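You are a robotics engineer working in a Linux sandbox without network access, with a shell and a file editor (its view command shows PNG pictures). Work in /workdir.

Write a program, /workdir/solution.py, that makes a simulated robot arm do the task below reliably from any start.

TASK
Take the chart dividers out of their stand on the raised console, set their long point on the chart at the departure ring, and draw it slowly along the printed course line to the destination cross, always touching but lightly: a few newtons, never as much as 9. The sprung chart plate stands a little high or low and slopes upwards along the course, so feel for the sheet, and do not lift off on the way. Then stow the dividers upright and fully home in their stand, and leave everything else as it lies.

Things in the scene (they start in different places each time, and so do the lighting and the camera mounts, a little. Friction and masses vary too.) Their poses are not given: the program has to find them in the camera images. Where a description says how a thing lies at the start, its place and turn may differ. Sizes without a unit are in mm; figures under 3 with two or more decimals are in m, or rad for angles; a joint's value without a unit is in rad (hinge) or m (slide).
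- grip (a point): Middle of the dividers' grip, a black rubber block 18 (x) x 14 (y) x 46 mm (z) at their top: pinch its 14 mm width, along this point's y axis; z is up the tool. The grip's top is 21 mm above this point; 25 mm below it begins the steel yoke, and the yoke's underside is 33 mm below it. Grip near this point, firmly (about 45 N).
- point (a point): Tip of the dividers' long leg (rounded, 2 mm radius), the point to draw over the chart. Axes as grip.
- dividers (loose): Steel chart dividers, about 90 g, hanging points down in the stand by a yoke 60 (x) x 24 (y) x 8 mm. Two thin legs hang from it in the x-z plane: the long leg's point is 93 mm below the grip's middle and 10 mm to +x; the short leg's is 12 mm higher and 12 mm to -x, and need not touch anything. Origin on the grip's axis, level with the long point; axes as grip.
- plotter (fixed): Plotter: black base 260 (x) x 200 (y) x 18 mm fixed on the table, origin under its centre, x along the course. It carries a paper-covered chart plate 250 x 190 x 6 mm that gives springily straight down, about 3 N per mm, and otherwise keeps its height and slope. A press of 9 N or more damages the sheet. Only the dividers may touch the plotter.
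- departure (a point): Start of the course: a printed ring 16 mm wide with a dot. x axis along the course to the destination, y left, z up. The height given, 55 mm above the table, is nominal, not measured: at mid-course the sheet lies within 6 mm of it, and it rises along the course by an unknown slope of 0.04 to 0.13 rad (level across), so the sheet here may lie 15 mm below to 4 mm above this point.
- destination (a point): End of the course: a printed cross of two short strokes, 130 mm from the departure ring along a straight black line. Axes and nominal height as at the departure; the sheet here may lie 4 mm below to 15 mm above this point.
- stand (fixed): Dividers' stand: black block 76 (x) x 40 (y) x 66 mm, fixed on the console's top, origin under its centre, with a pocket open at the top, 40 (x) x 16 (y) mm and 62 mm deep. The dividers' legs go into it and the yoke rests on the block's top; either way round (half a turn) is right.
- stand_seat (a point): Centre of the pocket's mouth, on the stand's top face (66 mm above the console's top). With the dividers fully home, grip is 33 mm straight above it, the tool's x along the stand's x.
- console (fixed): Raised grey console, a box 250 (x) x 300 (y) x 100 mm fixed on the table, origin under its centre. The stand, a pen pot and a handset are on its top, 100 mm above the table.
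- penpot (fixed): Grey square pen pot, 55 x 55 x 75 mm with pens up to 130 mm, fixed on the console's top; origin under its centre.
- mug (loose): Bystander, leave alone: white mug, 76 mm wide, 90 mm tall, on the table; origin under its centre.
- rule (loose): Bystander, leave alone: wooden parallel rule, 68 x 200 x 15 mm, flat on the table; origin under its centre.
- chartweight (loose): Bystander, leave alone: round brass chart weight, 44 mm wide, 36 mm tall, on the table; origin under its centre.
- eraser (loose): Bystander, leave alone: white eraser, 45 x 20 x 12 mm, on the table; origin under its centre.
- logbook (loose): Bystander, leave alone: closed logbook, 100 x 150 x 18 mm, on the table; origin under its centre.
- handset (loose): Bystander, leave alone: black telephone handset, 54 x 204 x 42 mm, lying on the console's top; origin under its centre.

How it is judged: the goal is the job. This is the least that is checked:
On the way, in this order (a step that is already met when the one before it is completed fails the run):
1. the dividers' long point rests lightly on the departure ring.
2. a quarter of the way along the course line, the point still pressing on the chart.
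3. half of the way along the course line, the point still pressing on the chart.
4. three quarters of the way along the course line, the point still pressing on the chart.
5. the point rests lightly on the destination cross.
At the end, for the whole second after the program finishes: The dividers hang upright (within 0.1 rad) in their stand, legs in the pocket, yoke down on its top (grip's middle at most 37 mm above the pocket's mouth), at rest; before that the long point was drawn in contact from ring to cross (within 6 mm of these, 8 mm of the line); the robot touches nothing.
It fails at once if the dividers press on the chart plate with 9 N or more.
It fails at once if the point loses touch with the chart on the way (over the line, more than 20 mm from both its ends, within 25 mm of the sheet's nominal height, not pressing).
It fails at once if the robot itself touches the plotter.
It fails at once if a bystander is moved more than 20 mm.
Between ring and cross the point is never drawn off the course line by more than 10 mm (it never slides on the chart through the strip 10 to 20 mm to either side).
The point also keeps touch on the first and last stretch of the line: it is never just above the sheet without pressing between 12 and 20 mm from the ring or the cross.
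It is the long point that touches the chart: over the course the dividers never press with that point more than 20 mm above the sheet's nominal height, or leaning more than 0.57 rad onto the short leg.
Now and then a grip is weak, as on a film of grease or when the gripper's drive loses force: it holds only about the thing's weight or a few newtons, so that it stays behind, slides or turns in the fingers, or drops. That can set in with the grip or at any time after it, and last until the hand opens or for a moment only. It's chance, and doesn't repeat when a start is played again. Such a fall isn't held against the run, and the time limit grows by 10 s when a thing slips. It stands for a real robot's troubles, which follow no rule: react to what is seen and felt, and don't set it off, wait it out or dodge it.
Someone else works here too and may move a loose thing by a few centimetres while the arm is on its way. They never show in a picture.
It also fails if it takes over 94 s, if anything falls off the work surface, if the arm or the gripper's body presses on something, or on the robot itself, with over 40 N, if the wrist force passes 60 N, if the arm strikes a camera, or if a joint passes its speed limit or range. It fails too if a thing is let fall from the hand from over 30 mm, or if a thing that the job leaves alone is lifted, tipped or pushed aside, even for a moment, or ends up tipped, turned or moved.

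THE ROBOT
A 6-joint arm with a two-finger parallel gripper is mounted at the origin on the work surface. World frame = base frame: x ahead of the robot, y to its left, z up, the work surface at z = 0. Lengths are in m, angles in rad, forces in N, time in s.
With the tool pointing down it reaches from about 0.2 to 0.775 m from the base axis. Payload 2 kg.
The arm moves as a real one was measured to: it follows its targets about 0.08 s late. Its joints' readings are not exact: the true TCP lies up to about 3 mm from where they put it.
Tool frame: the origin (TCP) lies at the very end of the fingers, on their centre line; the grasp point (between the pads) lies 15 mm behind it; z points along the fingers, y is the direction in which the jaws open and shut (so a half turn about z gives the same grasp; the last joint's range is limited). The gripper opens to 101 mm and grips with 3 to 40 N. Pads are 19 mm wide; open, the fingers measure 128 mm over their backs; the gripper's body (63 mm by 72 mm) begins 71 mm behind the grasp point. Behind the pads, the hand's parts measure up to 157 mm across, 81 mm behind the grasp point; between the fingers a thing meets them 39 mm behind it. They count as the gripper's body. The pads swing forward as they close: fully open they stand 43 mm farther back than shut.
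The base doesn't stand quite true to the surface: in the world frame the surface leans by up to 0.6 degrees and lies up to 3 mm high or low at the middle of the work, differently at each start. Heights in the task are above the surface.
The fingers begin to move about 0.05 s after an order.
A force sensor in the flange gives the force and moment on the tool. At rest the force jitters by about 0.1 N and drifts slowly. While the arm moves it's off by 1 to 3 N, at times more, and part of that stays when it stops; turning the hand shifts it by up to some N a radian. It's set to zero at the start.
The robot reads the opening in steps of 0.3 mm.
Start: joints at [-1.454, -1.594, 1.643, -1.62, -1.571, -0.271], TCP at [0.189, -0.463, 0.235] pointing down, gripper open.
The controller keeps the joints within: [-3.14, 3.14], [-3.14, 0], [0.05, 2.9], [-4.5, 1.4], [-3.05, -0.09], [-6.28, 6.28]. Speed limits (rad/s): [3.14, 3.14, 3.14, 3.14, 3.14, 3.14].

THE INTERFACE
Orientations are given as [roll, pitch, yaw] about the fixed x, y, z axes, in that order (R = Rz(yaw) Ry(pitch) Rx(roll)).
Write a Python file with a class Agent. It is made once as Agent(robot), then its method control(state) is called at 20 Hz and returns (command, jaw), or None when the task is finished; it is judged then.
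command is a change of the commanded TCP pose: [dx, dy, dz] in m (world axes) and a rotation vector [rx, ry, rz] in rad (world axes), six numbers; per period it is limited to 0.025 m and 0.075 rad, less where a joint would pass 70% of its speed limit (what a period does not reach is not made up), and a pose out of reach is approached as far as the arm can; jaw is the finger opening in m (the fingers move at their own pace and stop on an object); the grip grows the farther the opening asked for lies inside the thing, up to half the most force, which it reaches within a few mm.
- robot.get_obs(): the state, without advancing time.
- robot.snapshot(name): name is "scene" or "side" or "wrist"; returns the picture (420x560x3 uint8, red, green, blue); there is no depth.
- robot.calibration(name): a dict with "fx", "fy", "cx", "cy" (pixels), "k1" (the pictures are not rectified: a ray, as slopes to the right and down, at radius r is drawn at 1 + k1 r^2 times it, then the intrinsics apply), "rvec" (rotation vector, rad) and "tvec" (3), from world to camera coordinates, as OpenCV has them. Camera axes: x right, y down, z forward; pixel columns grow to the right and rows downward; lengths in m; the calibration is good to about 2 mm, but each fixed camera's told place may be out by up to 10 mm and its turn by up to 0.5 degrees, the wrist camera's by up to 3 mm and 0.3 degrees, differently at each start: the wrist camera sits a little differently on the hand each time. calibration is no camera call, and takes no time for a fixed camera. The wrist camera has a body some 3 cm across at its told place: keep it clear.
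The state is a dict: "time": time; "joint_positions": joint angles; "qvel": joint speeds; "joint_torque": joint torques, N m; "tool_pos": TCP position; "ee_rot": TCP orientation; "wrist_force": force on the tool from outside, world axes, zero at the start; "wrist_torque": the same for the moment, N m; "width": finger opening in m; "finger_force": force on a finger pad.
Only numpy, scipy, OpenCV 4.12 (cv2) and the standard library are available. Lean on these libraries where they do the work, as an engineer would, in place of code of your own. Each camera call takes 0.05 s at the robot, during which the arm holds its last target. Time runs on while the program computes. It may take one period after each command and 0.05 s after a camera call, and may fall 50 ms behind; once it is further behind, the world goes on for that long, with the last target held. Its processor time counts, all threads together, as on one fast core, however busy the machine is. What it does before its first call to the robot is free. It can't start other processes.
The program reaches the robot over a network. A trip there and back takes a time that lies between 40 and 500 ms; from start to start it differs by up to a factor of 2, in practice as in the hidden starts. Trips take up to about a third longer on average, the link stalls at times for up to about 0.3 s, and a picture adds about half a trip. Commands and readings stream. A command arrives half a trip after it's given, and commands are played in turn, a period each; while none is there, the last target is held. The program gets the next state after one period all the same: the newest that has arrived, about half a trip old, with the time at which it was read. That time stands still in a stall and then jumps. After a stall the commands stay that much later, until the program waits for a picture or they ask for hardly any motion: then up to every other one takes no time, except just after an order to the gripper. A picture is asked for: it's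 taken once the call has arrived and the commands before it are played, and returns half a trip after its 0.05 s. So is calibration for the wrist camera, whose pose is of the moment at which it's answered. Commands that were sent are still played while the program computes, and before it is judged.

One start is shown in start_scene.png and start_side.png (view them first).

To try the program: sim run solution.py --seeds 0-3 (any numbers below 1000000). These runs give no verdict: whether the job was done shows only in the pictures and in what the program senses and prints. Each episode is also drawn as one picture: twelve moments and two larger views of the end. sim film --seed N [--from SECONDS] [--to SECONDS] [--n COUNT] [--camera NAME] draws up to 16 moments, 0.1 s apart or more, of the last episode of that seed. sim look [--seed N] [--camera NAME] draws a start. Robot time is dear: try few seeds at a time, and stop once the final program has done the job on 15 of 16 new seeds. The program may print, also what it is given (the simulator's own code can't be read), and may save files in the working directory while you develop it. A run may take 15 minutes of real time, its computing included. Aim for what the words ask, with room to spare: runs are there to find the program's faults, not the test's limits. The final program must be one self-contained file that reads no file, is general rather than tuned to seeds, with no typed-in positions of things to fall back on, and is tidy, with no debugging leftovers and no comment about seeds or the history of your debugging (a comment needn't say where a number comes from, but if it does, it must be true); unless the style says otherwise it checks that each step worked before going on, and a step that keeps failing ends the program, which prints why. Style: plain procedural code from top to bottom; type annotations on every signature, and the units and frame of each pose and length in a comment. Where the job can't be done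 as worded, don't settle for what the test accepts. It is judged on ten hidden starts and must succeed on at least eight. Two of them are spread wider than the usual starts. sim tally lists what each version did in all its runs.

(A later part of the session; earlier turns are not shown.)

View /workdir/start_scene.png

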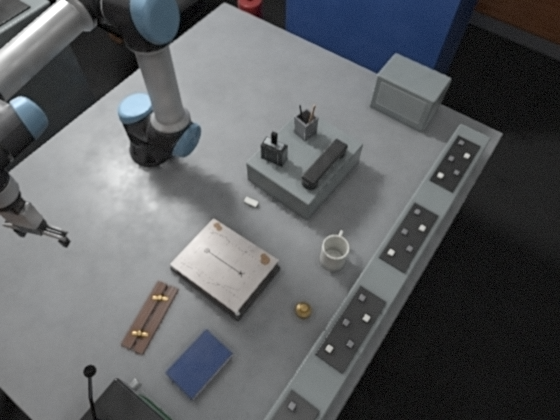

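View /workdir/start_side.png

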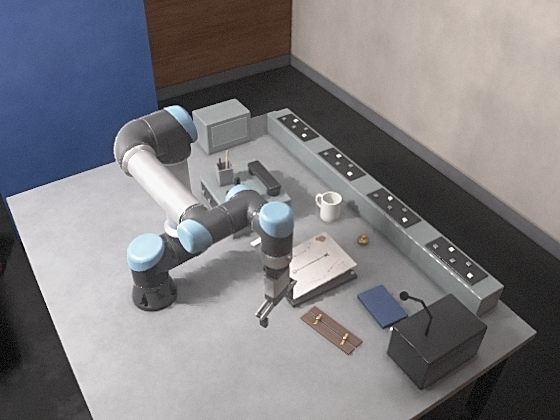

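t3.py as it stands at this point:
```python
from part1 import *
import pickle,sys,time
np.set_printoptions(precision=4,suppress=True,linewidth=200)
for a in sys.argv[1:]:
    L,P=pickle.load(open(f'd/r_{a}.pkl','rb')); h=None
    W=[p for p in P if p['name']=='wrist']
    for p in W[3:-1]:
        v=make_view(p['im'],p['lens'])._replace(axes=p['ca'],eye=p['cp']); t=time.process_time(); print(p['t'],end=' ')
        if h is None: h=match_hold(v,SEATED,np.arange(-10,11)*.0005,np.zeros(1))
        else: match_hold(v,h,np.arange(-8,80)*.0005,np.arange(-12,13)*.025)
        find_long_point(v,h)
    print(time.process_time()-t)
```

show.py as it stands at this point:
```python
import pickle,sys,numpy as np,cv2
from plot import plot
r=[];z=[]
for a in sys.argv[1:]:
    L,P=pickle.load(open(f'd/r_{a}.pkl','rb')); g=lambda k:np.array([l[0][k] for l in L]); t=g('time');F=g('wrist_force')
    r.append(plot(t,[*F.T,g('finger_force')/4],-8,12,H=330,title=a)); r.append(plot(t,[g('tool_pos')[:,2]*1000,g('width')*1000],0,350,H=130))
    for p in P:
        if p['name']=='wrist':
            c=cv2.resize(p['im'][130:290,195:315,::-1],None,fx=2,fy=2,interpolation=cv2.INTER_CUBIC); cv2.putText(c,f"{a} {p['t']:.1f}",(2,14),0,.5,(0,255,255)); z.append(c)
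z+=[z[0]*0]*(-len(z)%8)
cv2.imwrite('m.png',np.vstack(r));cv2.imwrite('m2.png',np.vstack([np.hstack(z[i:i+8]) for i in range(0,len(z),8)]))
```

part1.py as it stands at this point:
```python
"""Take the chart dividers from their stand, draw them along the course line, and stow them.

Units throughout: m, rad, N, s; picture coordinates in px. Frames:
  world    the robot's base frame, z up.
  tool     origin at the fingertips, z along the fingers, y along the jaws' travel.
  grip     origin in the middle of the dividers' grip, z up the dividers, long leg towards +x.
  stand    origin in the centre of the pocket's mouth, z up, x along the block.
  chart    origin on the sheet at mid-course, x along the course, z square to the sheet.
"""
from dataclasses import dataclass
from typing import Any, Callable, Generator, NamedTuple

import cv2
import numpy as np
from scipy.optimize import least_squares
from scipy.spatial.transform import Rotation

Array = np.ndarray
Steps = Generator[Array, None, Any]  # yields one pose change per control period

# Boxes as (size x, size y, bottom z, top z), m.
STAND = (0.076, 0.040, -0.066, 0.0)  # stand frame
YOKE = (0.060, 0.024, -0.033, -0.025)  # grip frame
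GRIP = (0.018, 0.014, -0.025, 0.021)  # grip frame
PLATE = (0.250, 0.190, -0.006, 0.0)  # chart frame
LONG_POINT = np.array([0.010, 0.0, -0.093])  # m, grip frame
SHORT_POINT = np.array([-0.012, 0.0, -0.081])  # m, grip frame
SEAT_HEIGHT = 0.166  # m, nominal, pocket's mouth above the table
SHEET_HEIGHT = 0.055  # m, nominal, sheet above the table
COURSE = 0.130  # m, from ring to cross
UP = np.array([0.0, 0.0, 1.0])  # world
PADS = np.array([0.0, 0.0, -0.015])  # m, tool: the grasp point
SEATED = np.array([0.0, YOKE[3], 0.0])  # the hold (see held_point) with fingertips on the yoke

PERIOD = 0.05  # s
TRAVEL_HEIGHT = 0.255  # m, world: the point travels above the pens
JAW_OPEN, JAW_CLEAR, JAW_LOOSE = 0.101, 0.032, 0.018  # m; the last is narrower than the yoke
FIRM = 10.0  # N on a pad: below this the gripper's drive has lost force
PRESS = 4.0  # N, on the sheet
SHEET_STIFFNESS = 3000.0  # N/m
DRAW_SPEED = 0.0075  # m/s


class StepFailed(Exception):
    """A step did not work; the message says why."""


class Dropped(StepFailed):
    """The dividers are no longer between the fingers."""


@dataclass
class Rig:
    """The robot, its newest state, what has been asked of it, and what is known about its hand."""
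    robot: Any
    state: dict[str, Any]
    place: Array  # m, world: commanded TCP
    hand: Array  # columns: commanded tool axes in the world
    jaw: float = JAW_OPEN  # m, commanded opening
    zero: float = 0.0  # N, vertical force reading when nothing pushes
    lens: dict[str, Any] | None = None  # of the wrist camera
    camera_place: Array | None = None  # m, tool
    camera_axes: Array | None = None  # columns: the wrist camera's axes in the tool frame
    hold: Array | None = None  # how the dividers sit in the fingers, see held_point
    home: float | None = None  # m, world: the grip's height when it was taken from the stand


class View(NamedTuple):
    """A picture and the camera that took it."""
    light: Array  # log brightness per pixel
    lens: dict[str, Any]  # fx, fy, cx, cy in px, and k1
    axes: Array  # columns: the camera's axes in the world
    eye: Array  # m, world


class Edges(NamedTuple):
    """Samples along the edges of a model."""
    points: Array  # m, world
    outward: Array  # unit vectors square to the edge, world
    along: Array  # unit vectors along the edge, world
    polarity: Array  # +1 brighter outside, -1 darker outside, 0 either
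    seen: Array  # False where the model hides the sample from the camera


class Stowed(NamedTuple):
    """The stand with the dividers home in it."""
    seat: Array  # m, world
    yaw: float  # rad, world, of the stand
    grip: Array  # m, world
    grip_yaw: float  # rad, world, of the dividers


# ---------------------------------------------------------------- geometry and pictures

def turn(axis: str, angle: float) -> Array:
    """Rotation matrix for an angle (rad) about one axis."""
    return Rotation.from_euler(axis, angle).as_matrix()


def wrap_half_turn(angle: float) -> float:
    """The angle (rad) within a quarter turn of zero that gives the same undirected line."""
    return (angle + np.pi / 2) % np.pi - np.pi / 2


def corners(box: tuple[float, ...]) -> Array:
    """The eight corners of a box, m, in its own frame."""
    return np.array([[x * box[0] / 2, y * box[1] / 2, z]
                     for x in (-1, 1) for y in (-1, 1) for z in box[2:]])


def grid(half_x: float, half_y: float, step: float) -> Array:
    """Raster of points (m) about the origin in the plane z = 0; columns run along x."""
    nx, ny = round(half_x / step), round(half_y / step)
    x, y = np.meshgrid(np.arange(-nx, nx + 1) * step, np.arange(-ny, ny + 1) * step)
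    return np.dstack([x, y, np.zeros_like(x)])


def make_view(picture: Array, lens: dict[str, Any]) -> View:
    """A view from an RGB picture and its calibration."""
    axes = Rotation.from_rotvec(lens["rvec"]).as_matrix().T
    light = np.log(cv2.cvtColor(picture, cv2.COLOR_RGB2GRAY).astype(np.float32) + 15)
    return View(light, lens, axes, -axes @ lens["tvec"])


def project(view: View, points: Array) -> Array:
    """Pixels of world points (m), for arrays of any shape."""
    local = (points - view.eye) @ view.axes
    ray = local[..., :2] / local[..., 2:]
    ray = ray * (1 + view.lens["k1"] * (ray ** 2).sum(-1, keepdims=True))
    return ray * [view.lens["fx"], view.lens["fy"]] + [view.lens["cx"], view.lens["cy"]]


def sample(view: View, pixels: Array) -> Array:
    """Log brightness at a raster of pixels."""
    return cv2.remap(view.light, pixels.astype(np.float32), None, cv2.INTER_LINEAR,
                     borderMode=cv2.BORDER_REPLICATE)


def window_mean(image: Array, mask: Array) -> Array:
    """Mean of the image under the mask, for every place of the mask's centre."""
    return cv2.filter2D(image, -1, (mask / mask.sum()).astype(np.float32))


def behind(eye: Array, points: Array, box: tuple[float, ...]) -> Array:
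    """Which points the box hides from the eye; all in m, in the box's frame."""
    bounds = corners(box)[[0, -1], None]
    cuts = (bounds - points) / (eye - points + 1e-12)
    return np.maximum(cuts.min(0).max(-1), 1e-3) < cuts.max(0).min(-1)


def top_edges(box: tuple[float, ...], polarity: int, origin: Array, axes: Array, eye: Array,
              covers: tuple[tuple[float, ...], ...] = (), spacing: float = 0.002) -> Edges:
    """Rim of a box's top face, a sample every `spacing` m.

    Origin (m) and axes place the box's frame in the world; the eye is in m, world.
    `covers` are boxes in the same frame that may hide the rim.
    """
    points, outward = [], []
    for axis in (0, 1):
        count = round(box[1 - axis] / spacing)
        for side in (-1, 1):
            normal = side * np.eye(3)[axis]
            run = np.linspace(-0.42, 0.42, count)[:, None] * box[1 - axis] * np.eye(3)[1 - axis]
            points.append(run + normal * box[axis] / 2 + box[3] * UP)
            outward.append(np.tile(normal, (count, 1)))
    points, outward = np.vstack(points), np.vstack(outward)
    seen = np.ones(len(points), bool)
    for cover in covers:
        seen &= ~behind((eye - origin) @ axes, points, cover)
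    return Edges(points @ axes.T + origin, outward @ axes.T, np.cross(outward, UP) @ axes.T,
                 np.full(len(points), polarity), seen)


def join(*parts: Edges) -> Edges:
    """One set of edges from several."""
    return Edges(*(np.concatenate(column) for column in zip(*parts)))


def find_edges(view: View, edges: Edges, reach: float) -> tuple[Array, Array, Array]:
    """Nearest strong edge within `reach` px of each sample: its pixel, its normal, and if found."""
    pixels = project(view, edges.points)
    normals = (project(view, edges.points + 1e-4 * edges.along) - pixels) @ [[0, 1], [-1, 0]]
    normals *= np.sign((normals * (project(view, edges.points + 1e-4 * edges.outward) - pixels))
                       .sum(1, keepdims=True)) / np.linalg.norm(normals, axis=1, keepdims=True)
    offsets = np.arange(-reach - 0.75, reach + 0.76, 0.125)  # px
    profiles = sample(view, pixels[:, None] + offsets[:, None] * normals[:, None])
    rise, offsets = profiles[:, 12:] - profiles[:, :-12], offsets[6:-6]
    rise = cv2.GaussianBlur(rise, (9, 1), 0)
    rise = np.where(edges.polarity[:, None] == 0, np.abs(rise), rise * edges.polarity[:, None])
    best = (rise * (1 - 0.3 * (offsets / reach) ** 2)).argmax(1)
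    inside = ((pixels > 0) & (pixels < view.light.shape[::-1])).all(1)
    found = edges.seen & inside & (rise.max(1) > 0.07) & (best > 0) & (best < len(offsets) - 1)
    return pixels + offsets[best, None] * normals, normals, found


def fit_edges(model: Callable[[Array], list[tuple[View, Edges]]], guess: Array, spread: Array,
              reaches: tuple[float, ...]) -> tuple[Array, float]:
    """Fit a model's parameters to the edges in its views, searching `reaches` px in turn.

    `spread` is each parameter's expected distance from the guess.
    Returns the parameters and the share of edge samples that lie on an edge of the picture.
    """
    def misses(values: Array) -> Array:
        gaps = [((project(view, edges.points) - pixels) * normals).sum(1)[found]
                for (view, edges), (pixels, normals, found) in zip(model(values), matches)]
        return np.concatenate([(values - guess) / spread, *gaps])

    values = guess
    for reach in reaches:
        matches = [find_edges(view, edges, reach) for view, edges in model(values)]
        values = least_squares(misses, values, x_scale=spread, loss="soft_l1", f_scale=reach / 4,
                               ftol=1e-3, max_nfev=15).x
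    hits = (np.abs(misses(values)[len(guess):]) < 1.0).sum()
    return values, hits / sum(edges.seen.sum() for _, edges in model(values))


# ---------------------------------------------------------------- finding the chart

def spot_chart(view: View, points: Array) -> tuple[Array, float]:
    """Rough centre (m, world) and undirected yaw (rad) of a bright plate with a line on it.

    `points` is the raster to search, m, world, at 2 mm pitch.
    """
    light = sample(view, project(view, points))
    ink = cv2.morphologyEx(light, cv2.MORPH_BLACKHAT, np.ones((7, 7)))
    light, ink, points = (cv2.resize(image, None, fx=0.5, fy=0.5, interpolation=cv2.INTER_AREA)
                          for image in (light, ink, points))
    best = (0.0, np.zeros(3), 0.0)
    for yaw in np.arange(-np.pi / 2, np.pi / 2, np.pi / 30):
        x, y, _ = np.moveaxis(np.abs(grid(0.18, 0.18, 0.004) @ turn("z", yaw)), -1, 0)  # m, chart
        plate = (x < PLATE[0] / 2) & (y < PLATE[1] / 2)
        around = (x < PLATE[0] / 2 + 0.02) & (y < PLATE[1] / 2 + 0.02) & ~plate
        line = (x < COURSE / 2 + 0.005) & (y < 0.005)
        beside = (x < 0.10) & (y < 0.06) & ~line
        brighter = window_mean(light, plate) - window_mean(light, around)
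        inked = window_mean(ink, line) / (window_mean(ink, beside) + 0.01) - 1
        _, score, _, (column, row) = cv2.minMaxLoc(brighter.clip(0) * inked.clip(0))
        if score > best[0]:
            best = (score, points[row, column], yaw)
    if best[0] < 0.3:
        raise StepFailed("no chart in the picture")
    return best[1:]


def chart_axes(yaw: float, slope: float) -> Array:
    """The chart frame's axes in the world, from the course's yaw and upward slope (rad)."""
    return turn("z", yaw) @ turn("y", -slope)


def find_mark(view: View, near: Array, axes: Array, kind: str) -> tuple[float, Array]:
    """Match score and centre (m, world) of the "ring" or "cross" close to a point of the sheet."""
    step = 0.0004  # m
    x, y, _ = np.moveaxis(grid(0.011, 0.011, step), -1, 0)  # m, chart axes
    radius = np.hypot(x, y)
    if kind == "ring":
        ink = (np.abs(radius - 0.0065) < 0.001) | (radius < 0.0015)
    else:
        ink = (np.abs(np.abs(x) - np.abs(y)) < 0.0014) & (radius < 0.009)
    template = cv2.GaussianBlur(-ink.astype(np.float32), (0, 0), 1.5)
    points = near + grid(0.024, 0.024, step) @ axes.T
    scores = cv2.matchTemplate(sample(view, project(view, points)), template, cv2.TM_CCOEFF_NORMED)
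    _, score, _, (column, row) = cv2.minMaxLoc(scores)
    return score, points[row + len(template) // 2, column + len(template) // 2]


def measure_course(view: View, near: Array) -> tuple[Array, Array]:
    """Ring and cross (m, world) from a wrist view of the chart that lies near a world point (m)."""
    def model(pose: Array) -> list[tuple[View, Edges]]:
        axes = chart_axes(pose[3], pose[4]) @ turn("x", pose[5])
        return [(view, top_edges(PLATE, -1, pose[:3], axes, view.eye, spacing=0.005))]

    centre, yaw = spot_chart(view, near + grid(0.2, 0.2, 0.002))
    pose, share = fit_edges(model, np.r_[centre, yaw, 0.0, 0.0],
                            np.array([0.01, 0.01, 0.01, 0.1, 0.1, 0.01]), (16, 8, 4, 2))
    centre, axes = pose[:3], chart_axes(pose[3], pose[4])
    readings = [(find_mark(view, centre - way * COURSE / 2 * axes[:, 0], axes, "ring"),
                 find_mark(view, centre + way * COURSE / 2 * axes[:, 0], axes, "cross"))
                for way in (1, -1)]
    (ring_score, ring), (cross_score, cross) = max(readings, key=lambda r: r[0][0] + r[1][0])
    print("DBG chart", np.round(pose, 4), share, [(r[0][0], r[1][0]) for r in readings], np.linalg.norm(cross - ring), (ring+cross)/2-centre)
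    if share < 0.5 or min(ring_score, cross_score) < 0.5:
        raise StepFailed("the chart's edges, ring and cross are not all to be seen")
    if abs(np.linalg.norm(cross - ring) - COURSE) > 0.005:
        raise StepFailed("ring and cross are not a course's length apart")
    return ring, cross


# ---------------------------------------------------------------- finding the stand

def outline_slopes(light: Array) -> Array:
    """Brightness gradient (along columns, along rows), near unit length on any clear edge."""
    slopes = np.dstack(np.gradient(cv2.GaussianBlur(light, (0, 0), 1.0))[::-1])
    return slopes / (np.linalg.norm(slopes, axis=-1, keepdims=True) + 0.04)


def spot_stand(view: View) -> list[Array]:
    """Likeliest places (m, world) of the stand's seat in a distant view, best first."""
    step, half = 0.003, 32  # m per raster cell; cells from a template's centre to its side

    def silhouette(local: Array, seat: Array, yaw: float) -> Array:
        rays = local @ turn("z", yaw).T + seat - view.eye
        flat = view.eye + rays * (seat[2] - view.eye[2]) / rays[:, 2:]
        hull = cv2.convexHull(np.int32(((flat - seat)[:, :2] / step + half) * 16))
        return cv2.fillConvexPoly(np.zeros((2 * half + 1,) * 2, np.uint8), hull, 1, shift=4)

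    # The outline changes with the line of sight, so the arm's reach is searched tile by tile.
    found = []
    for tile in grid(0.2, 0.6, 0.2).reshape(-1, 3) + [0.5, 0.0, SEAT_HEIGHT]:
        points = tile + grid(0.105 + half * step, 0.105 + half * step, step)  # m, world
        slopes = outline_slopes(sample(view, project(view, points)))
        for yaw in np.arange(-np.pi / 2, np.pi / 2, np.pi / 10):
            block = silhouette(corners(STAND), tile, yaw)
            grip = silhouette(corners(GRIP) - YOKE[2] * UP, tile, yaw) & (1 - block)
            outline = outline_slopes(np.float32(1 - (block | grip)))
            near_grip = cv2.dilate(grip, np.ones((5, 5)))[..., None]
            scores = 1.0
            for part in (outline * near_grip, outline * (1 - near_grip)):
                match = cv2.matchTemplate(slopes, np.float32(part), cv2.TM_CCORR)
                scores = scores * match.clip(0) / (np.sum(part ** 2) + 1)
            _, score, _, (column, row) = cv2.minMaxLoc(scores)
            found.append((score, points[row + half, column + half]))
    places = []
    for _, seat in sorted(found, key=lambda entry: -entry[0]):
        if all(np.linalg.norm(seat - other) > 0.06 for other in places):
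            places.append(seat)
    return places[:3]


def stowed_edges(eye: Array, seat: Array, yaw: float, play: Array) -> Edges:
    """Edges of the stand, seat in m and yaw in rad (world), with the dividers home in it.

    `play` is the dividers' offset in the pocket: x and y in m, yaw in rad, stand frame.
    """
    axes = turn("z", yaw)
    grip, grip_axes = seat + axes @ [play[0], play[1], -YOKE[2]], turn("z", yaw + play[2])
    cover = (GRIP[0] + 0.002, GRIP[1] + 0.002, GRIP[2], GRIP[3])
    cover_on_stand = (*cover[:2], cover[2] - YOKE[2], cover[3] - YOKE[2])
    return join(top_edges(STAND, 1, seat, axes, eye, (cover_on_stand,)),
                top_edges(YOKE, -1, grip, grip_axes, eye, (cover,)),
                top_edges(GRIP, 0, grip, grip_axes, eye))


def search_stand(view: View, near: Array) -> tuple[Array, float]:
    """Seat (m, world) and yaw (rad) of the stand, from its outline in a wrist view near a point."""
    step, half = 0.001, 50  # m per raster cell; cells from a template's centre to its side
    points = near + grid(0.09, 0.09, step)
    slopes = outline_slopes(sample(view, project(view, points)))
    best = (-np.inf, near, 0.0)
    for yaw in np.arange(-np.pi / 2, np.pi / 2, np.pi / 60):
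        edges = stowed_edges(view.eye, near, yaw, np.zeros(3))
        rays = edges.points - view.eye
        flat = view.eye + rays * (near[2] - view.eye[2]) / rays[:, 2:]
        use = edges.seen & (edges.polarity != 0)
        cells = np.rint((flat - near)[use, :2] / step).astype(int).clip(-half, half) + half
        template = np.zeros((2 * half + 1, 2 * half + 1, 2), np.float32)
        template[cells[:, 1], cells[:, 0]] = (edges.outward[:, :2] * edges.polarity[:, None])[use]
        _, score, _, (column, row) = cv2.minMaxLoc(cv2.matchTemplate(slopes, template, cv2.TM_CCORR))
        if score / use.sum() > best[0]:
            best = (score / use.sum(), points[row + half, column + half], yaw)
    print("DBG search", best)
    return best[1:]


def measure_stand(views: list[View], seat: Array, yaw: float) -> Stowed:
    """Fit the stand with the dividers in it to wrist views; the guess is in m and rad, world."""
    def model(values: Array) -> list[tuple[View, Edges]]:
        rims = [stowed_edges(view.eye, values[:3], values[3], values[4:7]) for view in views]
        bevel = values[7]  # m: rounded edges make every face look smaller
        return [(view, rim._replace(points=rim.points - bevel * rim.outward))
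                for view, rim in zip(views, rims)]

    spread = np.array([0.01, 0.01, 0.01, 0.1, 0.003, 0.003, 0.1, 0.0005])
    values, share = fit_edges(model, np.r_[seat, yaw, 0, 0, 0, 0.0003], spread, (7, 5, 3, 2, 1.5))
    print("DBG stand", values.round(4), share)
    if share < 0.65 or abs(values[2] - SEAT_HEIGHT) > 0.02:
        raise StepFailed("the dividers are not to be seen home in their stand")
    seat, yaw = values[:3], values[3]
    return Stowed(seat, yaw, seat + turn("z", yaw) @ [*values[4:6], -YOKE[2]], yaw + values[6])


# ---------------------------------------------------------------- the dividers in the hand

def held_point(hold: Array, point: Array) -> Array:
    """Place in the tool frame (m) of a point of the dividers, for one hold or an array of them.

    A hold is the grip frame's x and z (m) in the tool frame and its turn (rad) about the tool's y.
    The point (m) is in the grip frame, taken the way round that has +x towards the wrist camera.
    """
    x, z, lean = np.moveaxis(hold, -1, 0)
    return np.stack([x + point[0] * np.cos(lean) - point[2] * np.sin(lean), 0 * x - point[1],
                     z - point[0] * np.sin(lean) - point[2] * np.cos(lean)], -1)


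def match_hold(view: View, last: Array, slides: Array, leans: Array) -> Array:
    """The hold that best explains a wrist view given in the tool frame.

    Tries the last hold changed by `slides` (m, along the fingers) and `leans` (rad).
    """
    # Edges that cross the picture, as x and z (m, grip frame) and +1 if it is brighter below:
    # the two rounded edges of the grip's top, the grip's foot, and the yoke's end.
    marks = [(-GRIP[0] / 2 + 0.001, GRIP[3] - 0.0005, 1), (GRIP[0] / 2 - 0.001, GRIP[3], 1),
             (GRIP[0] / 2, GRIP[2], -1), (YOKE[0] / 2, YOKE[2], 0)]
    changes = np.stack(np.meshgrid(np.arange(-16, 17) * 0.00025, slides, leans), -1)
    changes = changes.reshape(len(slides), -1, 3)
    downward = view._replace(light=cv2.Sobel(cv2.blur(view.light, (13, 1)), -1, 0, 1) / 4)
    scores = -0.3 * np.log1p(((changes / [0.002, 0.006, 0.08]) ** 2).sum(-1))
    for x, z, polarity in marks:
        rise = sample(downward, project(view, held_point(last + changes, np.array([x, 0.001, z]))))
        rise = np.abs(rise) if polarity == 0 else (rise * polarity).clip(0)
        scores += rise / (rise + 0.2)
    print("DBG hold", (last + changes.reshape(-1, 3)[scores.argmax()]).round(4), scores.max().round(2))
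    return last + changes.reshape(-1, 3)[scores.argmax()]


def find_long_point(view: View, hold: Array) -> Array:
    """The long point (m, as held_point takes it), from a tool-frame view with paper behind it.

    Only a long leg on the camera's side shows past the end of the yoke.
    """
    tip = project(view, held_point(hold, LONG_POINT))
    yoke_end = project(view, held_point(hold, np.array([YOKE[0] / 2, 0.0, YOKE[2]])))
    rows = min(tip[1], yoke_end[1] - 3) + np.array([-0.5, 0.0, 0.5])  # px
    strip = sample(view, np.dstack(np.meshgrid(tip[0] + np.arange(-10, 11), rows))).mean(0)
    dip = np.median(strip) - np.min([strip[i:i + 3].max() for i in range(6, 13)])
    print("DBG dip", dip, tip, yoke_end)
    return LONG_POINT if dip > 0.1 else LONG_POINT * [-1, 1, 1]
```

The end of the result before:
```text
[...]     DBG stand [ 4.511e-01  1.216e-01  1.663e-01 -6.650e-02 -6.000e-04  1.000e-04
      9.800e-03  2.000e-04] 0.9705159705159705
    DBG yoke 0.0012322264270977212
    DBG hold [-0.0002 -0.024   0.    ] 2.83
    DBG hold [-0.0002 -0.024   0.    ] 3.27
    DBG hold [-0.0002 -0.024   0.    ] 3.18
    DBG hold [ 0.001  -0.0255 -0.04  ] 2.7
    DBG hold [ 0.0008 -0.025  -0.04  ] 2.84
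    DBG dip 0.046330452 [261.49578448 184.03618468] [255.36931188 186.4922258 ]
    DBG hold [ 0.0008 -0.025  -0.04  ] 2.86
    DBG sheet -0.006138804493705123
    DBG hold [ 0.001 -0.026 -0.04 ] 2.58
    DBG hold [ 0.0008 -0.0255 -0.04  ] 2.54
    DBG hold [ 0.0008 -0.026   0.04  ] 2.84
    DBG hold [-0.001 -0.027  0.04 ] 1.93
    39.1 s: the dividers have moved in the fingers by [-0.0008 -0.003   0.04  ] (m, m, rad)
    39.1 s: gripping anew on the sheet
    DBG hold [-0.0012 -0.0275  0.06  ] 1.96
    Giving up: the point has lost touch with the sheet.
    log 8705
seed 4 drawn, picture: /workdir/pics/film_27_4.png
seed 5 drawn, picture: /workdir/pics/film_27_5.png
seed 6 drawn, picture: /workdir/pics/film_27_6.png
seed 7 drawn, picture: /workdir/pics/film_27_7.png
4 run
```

```bash
cd /workdir; python3 show.py 8701 8706 8705; python3 -c "
import pickle,numpy as np,cv2
z=[]
for a,ids in((8701,(6,8,9,12,19,21,22,24)),(8706,(6,7,9,11,12,13,20,23)),(8704,(6,7,8,9,11,12,19,21)),(8705,(6,8,9,11,12,13,14,16))):
  L,P=pickle.load(open(f'd/r_{a}.pkl','rb'));r=[]
  for i in ids:
    p=P[min(i,len(P)-1)];c=cv2.resize((255*(p['im'][165:310,220:290,::-1]/255)**.6).astype('u1'),None,fx=3.2,fy=3.2,interpolation=cv2.INTER_CUBIC);cv2.putText(c,f\"{a} {p['t']:.1f}\",(2,14),0,.5,(0,0,255));r.append(c)
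  z.append(np.hstack(r))
cv2.imwrite('m2.png',np.vstack(z))"
```

View /workdir/m.png

View /workdir/m2.png

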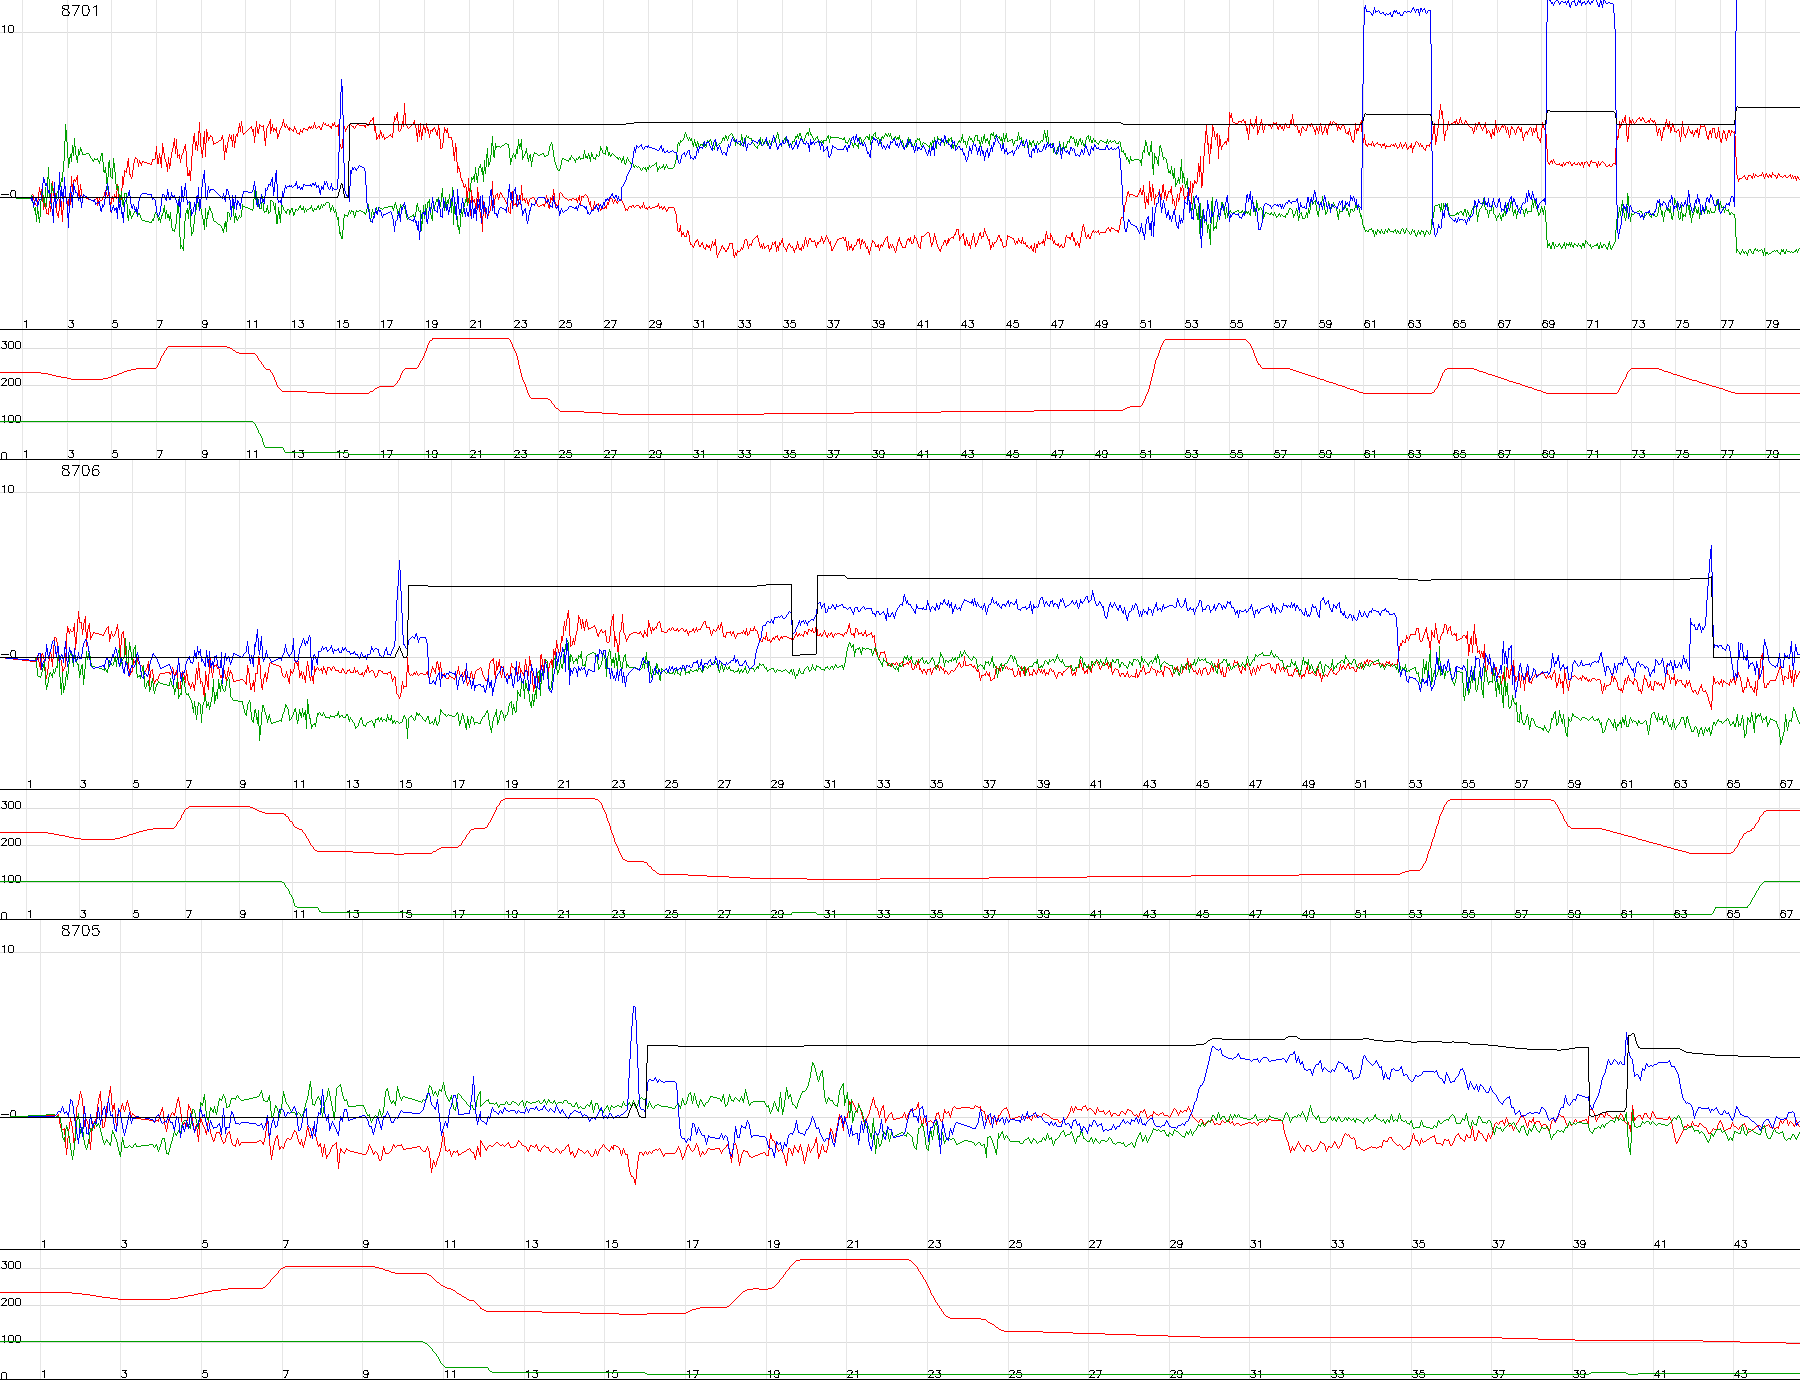

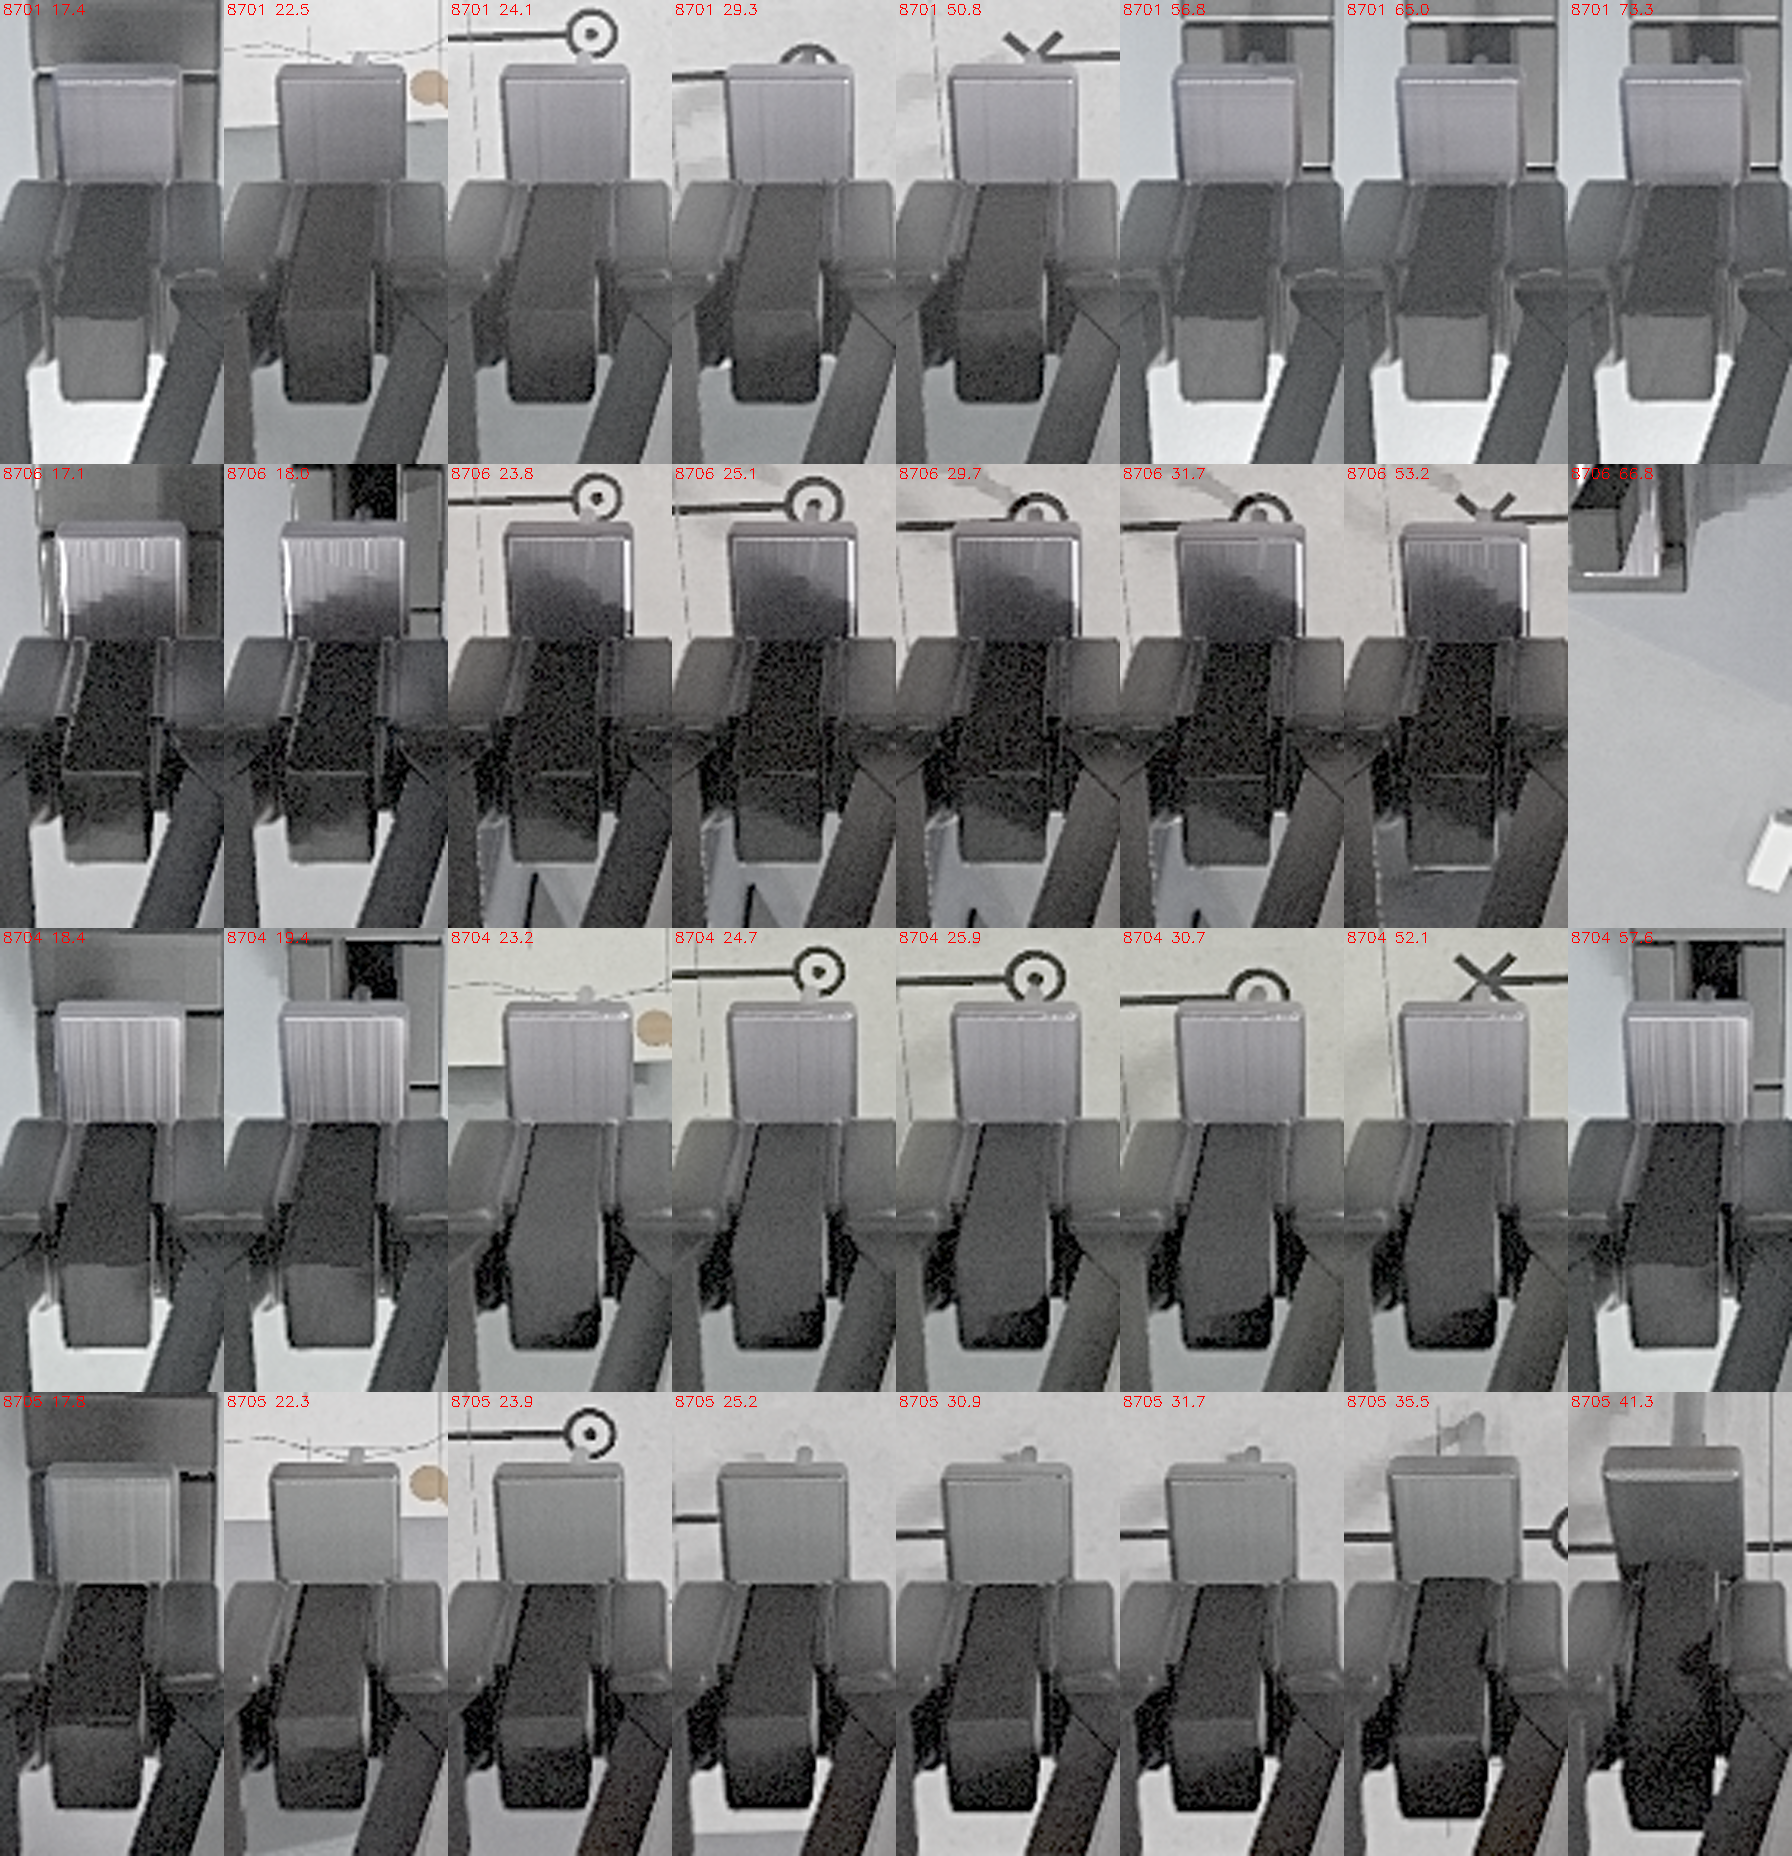

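```bash
cd /workdir; python3 - <<'E'
s=open('part1.py').read()
a=s.index('def held_point')
s=s[:a]+'''def held_point(hold: Array, point: Array) -> Array:
    """Place in the tool frame (m) of a point of the dividers, for one hold or an array of them.

    A hold is the grip frame's x and z (m) in the tool frame, and a turn (rad) of the dividers from
    there about the pinch axis. The point (m) is in the grip frame, taken the way round that has +x
    towards the wrist camera.
    """
    x, z, lean = np.moveaxis(hold, -1, 0)
    x, z = x + point[0], z - point[2] - PADS[2]
    return PADS + np.stack([x * np.cos(lean) + z * np.sin(lean), np.full_like(x, -point[1]),
                            z * np.cos(lean) - x * np.sin(lean)], -1)


def match_hold(view: View, last: Array, shifts: Array, slides: Array, leans: Array) -> Array:
    """The hold that best explains a wrist view given in the tool frame.

    Tries the last hold changed by `shifts` in x (m), `slides` in z (m) and `leans` (rad).
    """
    # Edges across the picture as x and z (m, grip frame), +1 if brighter below, and a weight:
    # the rounded far edge of the grip's top, the grip's foot, and the yoke's end.
    marks = [(-GRIP[0] / 2 + 0.001, GRIP[3] - 0.0005, 1, 1.0), (GRIP[0] / 2, GRIP[2], -1, 1.0),
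             (YOKE[0] / 2, YOKE[2], 0, 0.5)]
    changes = np.stack(np.meshgrid(shifts, slides, leans), -1).reshape(len(slides), -1, 3)
    downward = view._replace(light=cv2.Sobel(cv2.blur(view.light, (13, 1)), -1, 0, 1) / 4)
    scores = -0.12 * np.log1p(((changes / [0.002, 0.003, 0.03]) ** 2).sum(-1))
    for x, z, polarity, weight in marks:
        pixels = project(view, held_point(last + changes, np.array([x, 0.001, z])))
        contrast = sample(downward, pixels)
        contrast = np.abs(contrast) if polarity == 0 else (contrast * polarity).clip(0)
        scores += weight * contrast / (contrast + 0.3)
    print("DBG hold", (last + changes.reshape(-1, 3)[scores.argmax()]).round(4), scores.max().round(2))
    return last + changes.reshape(-1, 3)[scores.argmax()]


def point_contrast(view: View, hold: Array) -> float:
    """How clearly a leg sticks out past the yoke's end, in a wrist view given in the tool frame.

    Only the long leg does, and only when it is on the camera's side. Log brightness.
    """
    tip = project(view, held_point(hold, LONG_POINT))
    yoke_end = project(view, held_point(hold, np.array([YOKE[0] / 2, 0.0, YOKE[2]])))
    rows = min(tip[1], yoke_end[1] - 3) + np.array([-0.5, 0.0, 0.5])  # px
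    strip = sample(view, np.dstack(np.meshgrid(tip[0] + np.arange(-9, 10), rows))).mean(0)
    strip = np.convolve(strip, np.ones(3) / 3, "valid")
    left, right = strip[5:-5] - strip[:-10], strip[5:-5] - strip[10:]
    return float(np.maximum(np.minimum(left, right), np.minimum(-left, -right)).max())
'''
open('part1.py','w').write(s)
E
cat > t3.py <<'E'
from part1 import *
import part1
import pickle,sys,time
part1.print=lambda *a:None
np.set_printoptions(precision=1,suppress=True,linewidth=200)
for a in sys.argv[1:]:
    L,P=pickle.load(open(f'd/r_{a}.pkl','rb')); h=None; print('\n',a)
    T=np.array([l[0]['time'] for l in L])
    for p in P:
        if p['name']!='wrist' or L[min(np.searchsorted(T,p['t']),len(T)-1)][0]['width']>.025: continue
        v=make_view(p['im'],p['lens'])._replace(axes=p['ca'],eye=p['cp'])
        if h is None: g=h=match_hold(v,SEATED,np.arange(-16,17)*.00025,np.arange(-20,21)*.00025,np.zeros(1)); print(h*[1000,1000,100])
        else: g=match_hold(v,h,np.zeros(1),np.arange(-10,80)*.0005,np.arange(-50,51)*.01)
        print(f"{p['t']:.0f}:{(g-h)[1]*1000:.1f},{g[2]:.2f}({point_contrast(v,h):.2f})",end='  ')
E
python3 t3.py 5871 5872 8701 8706 8704 8705
```

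```text

 5871
[ -1.  -23.2   0. ]
14:0.0,0.00(0.05)  14:0.5,0.01(0.07)  16:0.5,0.01(0.18)  18:0.5,0.02(0.60)  20:0.5,0.01(0.31)  20:0.0,0.00(0.35)  24:0.5,0.02(0.66)  41:0.5,0.01(0.27)  42:0.5,0.02(0.28)  46:0.5,0.01(0.51)  
 5872
[ -0.2 -22.    0. ]
15:0.0,0.00(0.03)  16:0.0,-0.01(-0.04)  17:0.0,-0.01(0.29)  20:-0.5,0.00(0.17)  22:-0.5,0.00(0.28)  23:-0.5,0.00(0.55)  26:-0.5,0.01(0.44)  44:0.5,0.00(0.46)  44:2.5,0.00(0.28)  49:2.5,0.00(0.29)  
 8701
[ -1. -20.   0.]
16:0.0,0.00(0.02)  17:0.0,-0.01(-0.04)  18:0.0,-0.01(0.26)  23:-0.5,0.00(0.29)  24:-0.5,0.00(0.55)  24:-0.5,0.00(0.60)  25:0.0,0.00(0.38)  29:0.0,0.00(0.24)  30:0.0,0.00(0.21)  34:-0.5,-0.01(0.55)  38:-0.5,0.00(0.54)  41:-0.5,0.00(0.54)  45:-0.5,0.00(0.56)  49:0.0,0.00(0.49)  51:-0.5,0.00(0.20)  55:0.0,-0.01(-0.03)  57:0.0,-0.01(0.27)  65:0.0,-0.02(0.17)  73:0.0,-0.02(0.09)  
 8706
[ -1.8 -21.    0. ]
16:0.0,0.00(0.15)  17:0.0,0.00(-0.00)  18:0.0,-0.01(0.59)  22:0.0,-0.01(0.55)  24:0.0,-0.01(0.57)  24:0.0,-0.01(0.59)  25:0.0,-0.01(0.47)  30:0.0,-0.01(0.83)  32:-0.5,0.00(0.82)  33:-0.5,0.00(0.46)  36:-1.0,-0.01(0.41)  40:-0.5,0.00(0.41)  44:-1.0,-0.01(0.42)  48:-0.5,0.00(0.42)  52:-0.5,0.00(0.58)  53:-0.5,0.00(0.53)  58:-0.5,0.00(0.15)  59:-0.5,0.00(0.83)  
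 8704
[ -1.5 -23.8   0. ]
17:0.0,0.00(0.01)  18:0.0,0.00(-0.05)  19:0.0,0.00(0.65)  23:-0.5,0.00(0.24)  25:-0.5,0.00(0.82)  25:-0.5,0.00(0.79)  26:-0.5,-0.01(0.38)  31:0.0,0.00(0.59)  31:0.0,0.00(0.58)  35:0.0,0.00(0.01)  39:0.0,0.00(-0.04)  43:0.0,0.00(0.04)  47:0.0,0.00(-0.06)  51:-0.5,0.00(0.21)  52:0.0,0.00(0.57)  56:0.0,0.00(0.81)  58:0.0,0.00(0.62)  
 8705
[ -0.5 -23.8   0. ]
17:0.0,0.00(0.03)  18:0.0,-0.01(-0.01)  19:0.0,-0.01(0.32)  22:0.0,0.00(0.50)  24:0.0,-0.01(0.36)  24:0.0,-0.01(0.32)  25:0.0,-0.01(0.37)  31:-0.5,0.00(0.25)  32:-0.5,0.00(0.26)  35:0.5,0.08(0.11)  39:1.5,0.33(0.01)  41:-4.0,0.02(0.05)
```

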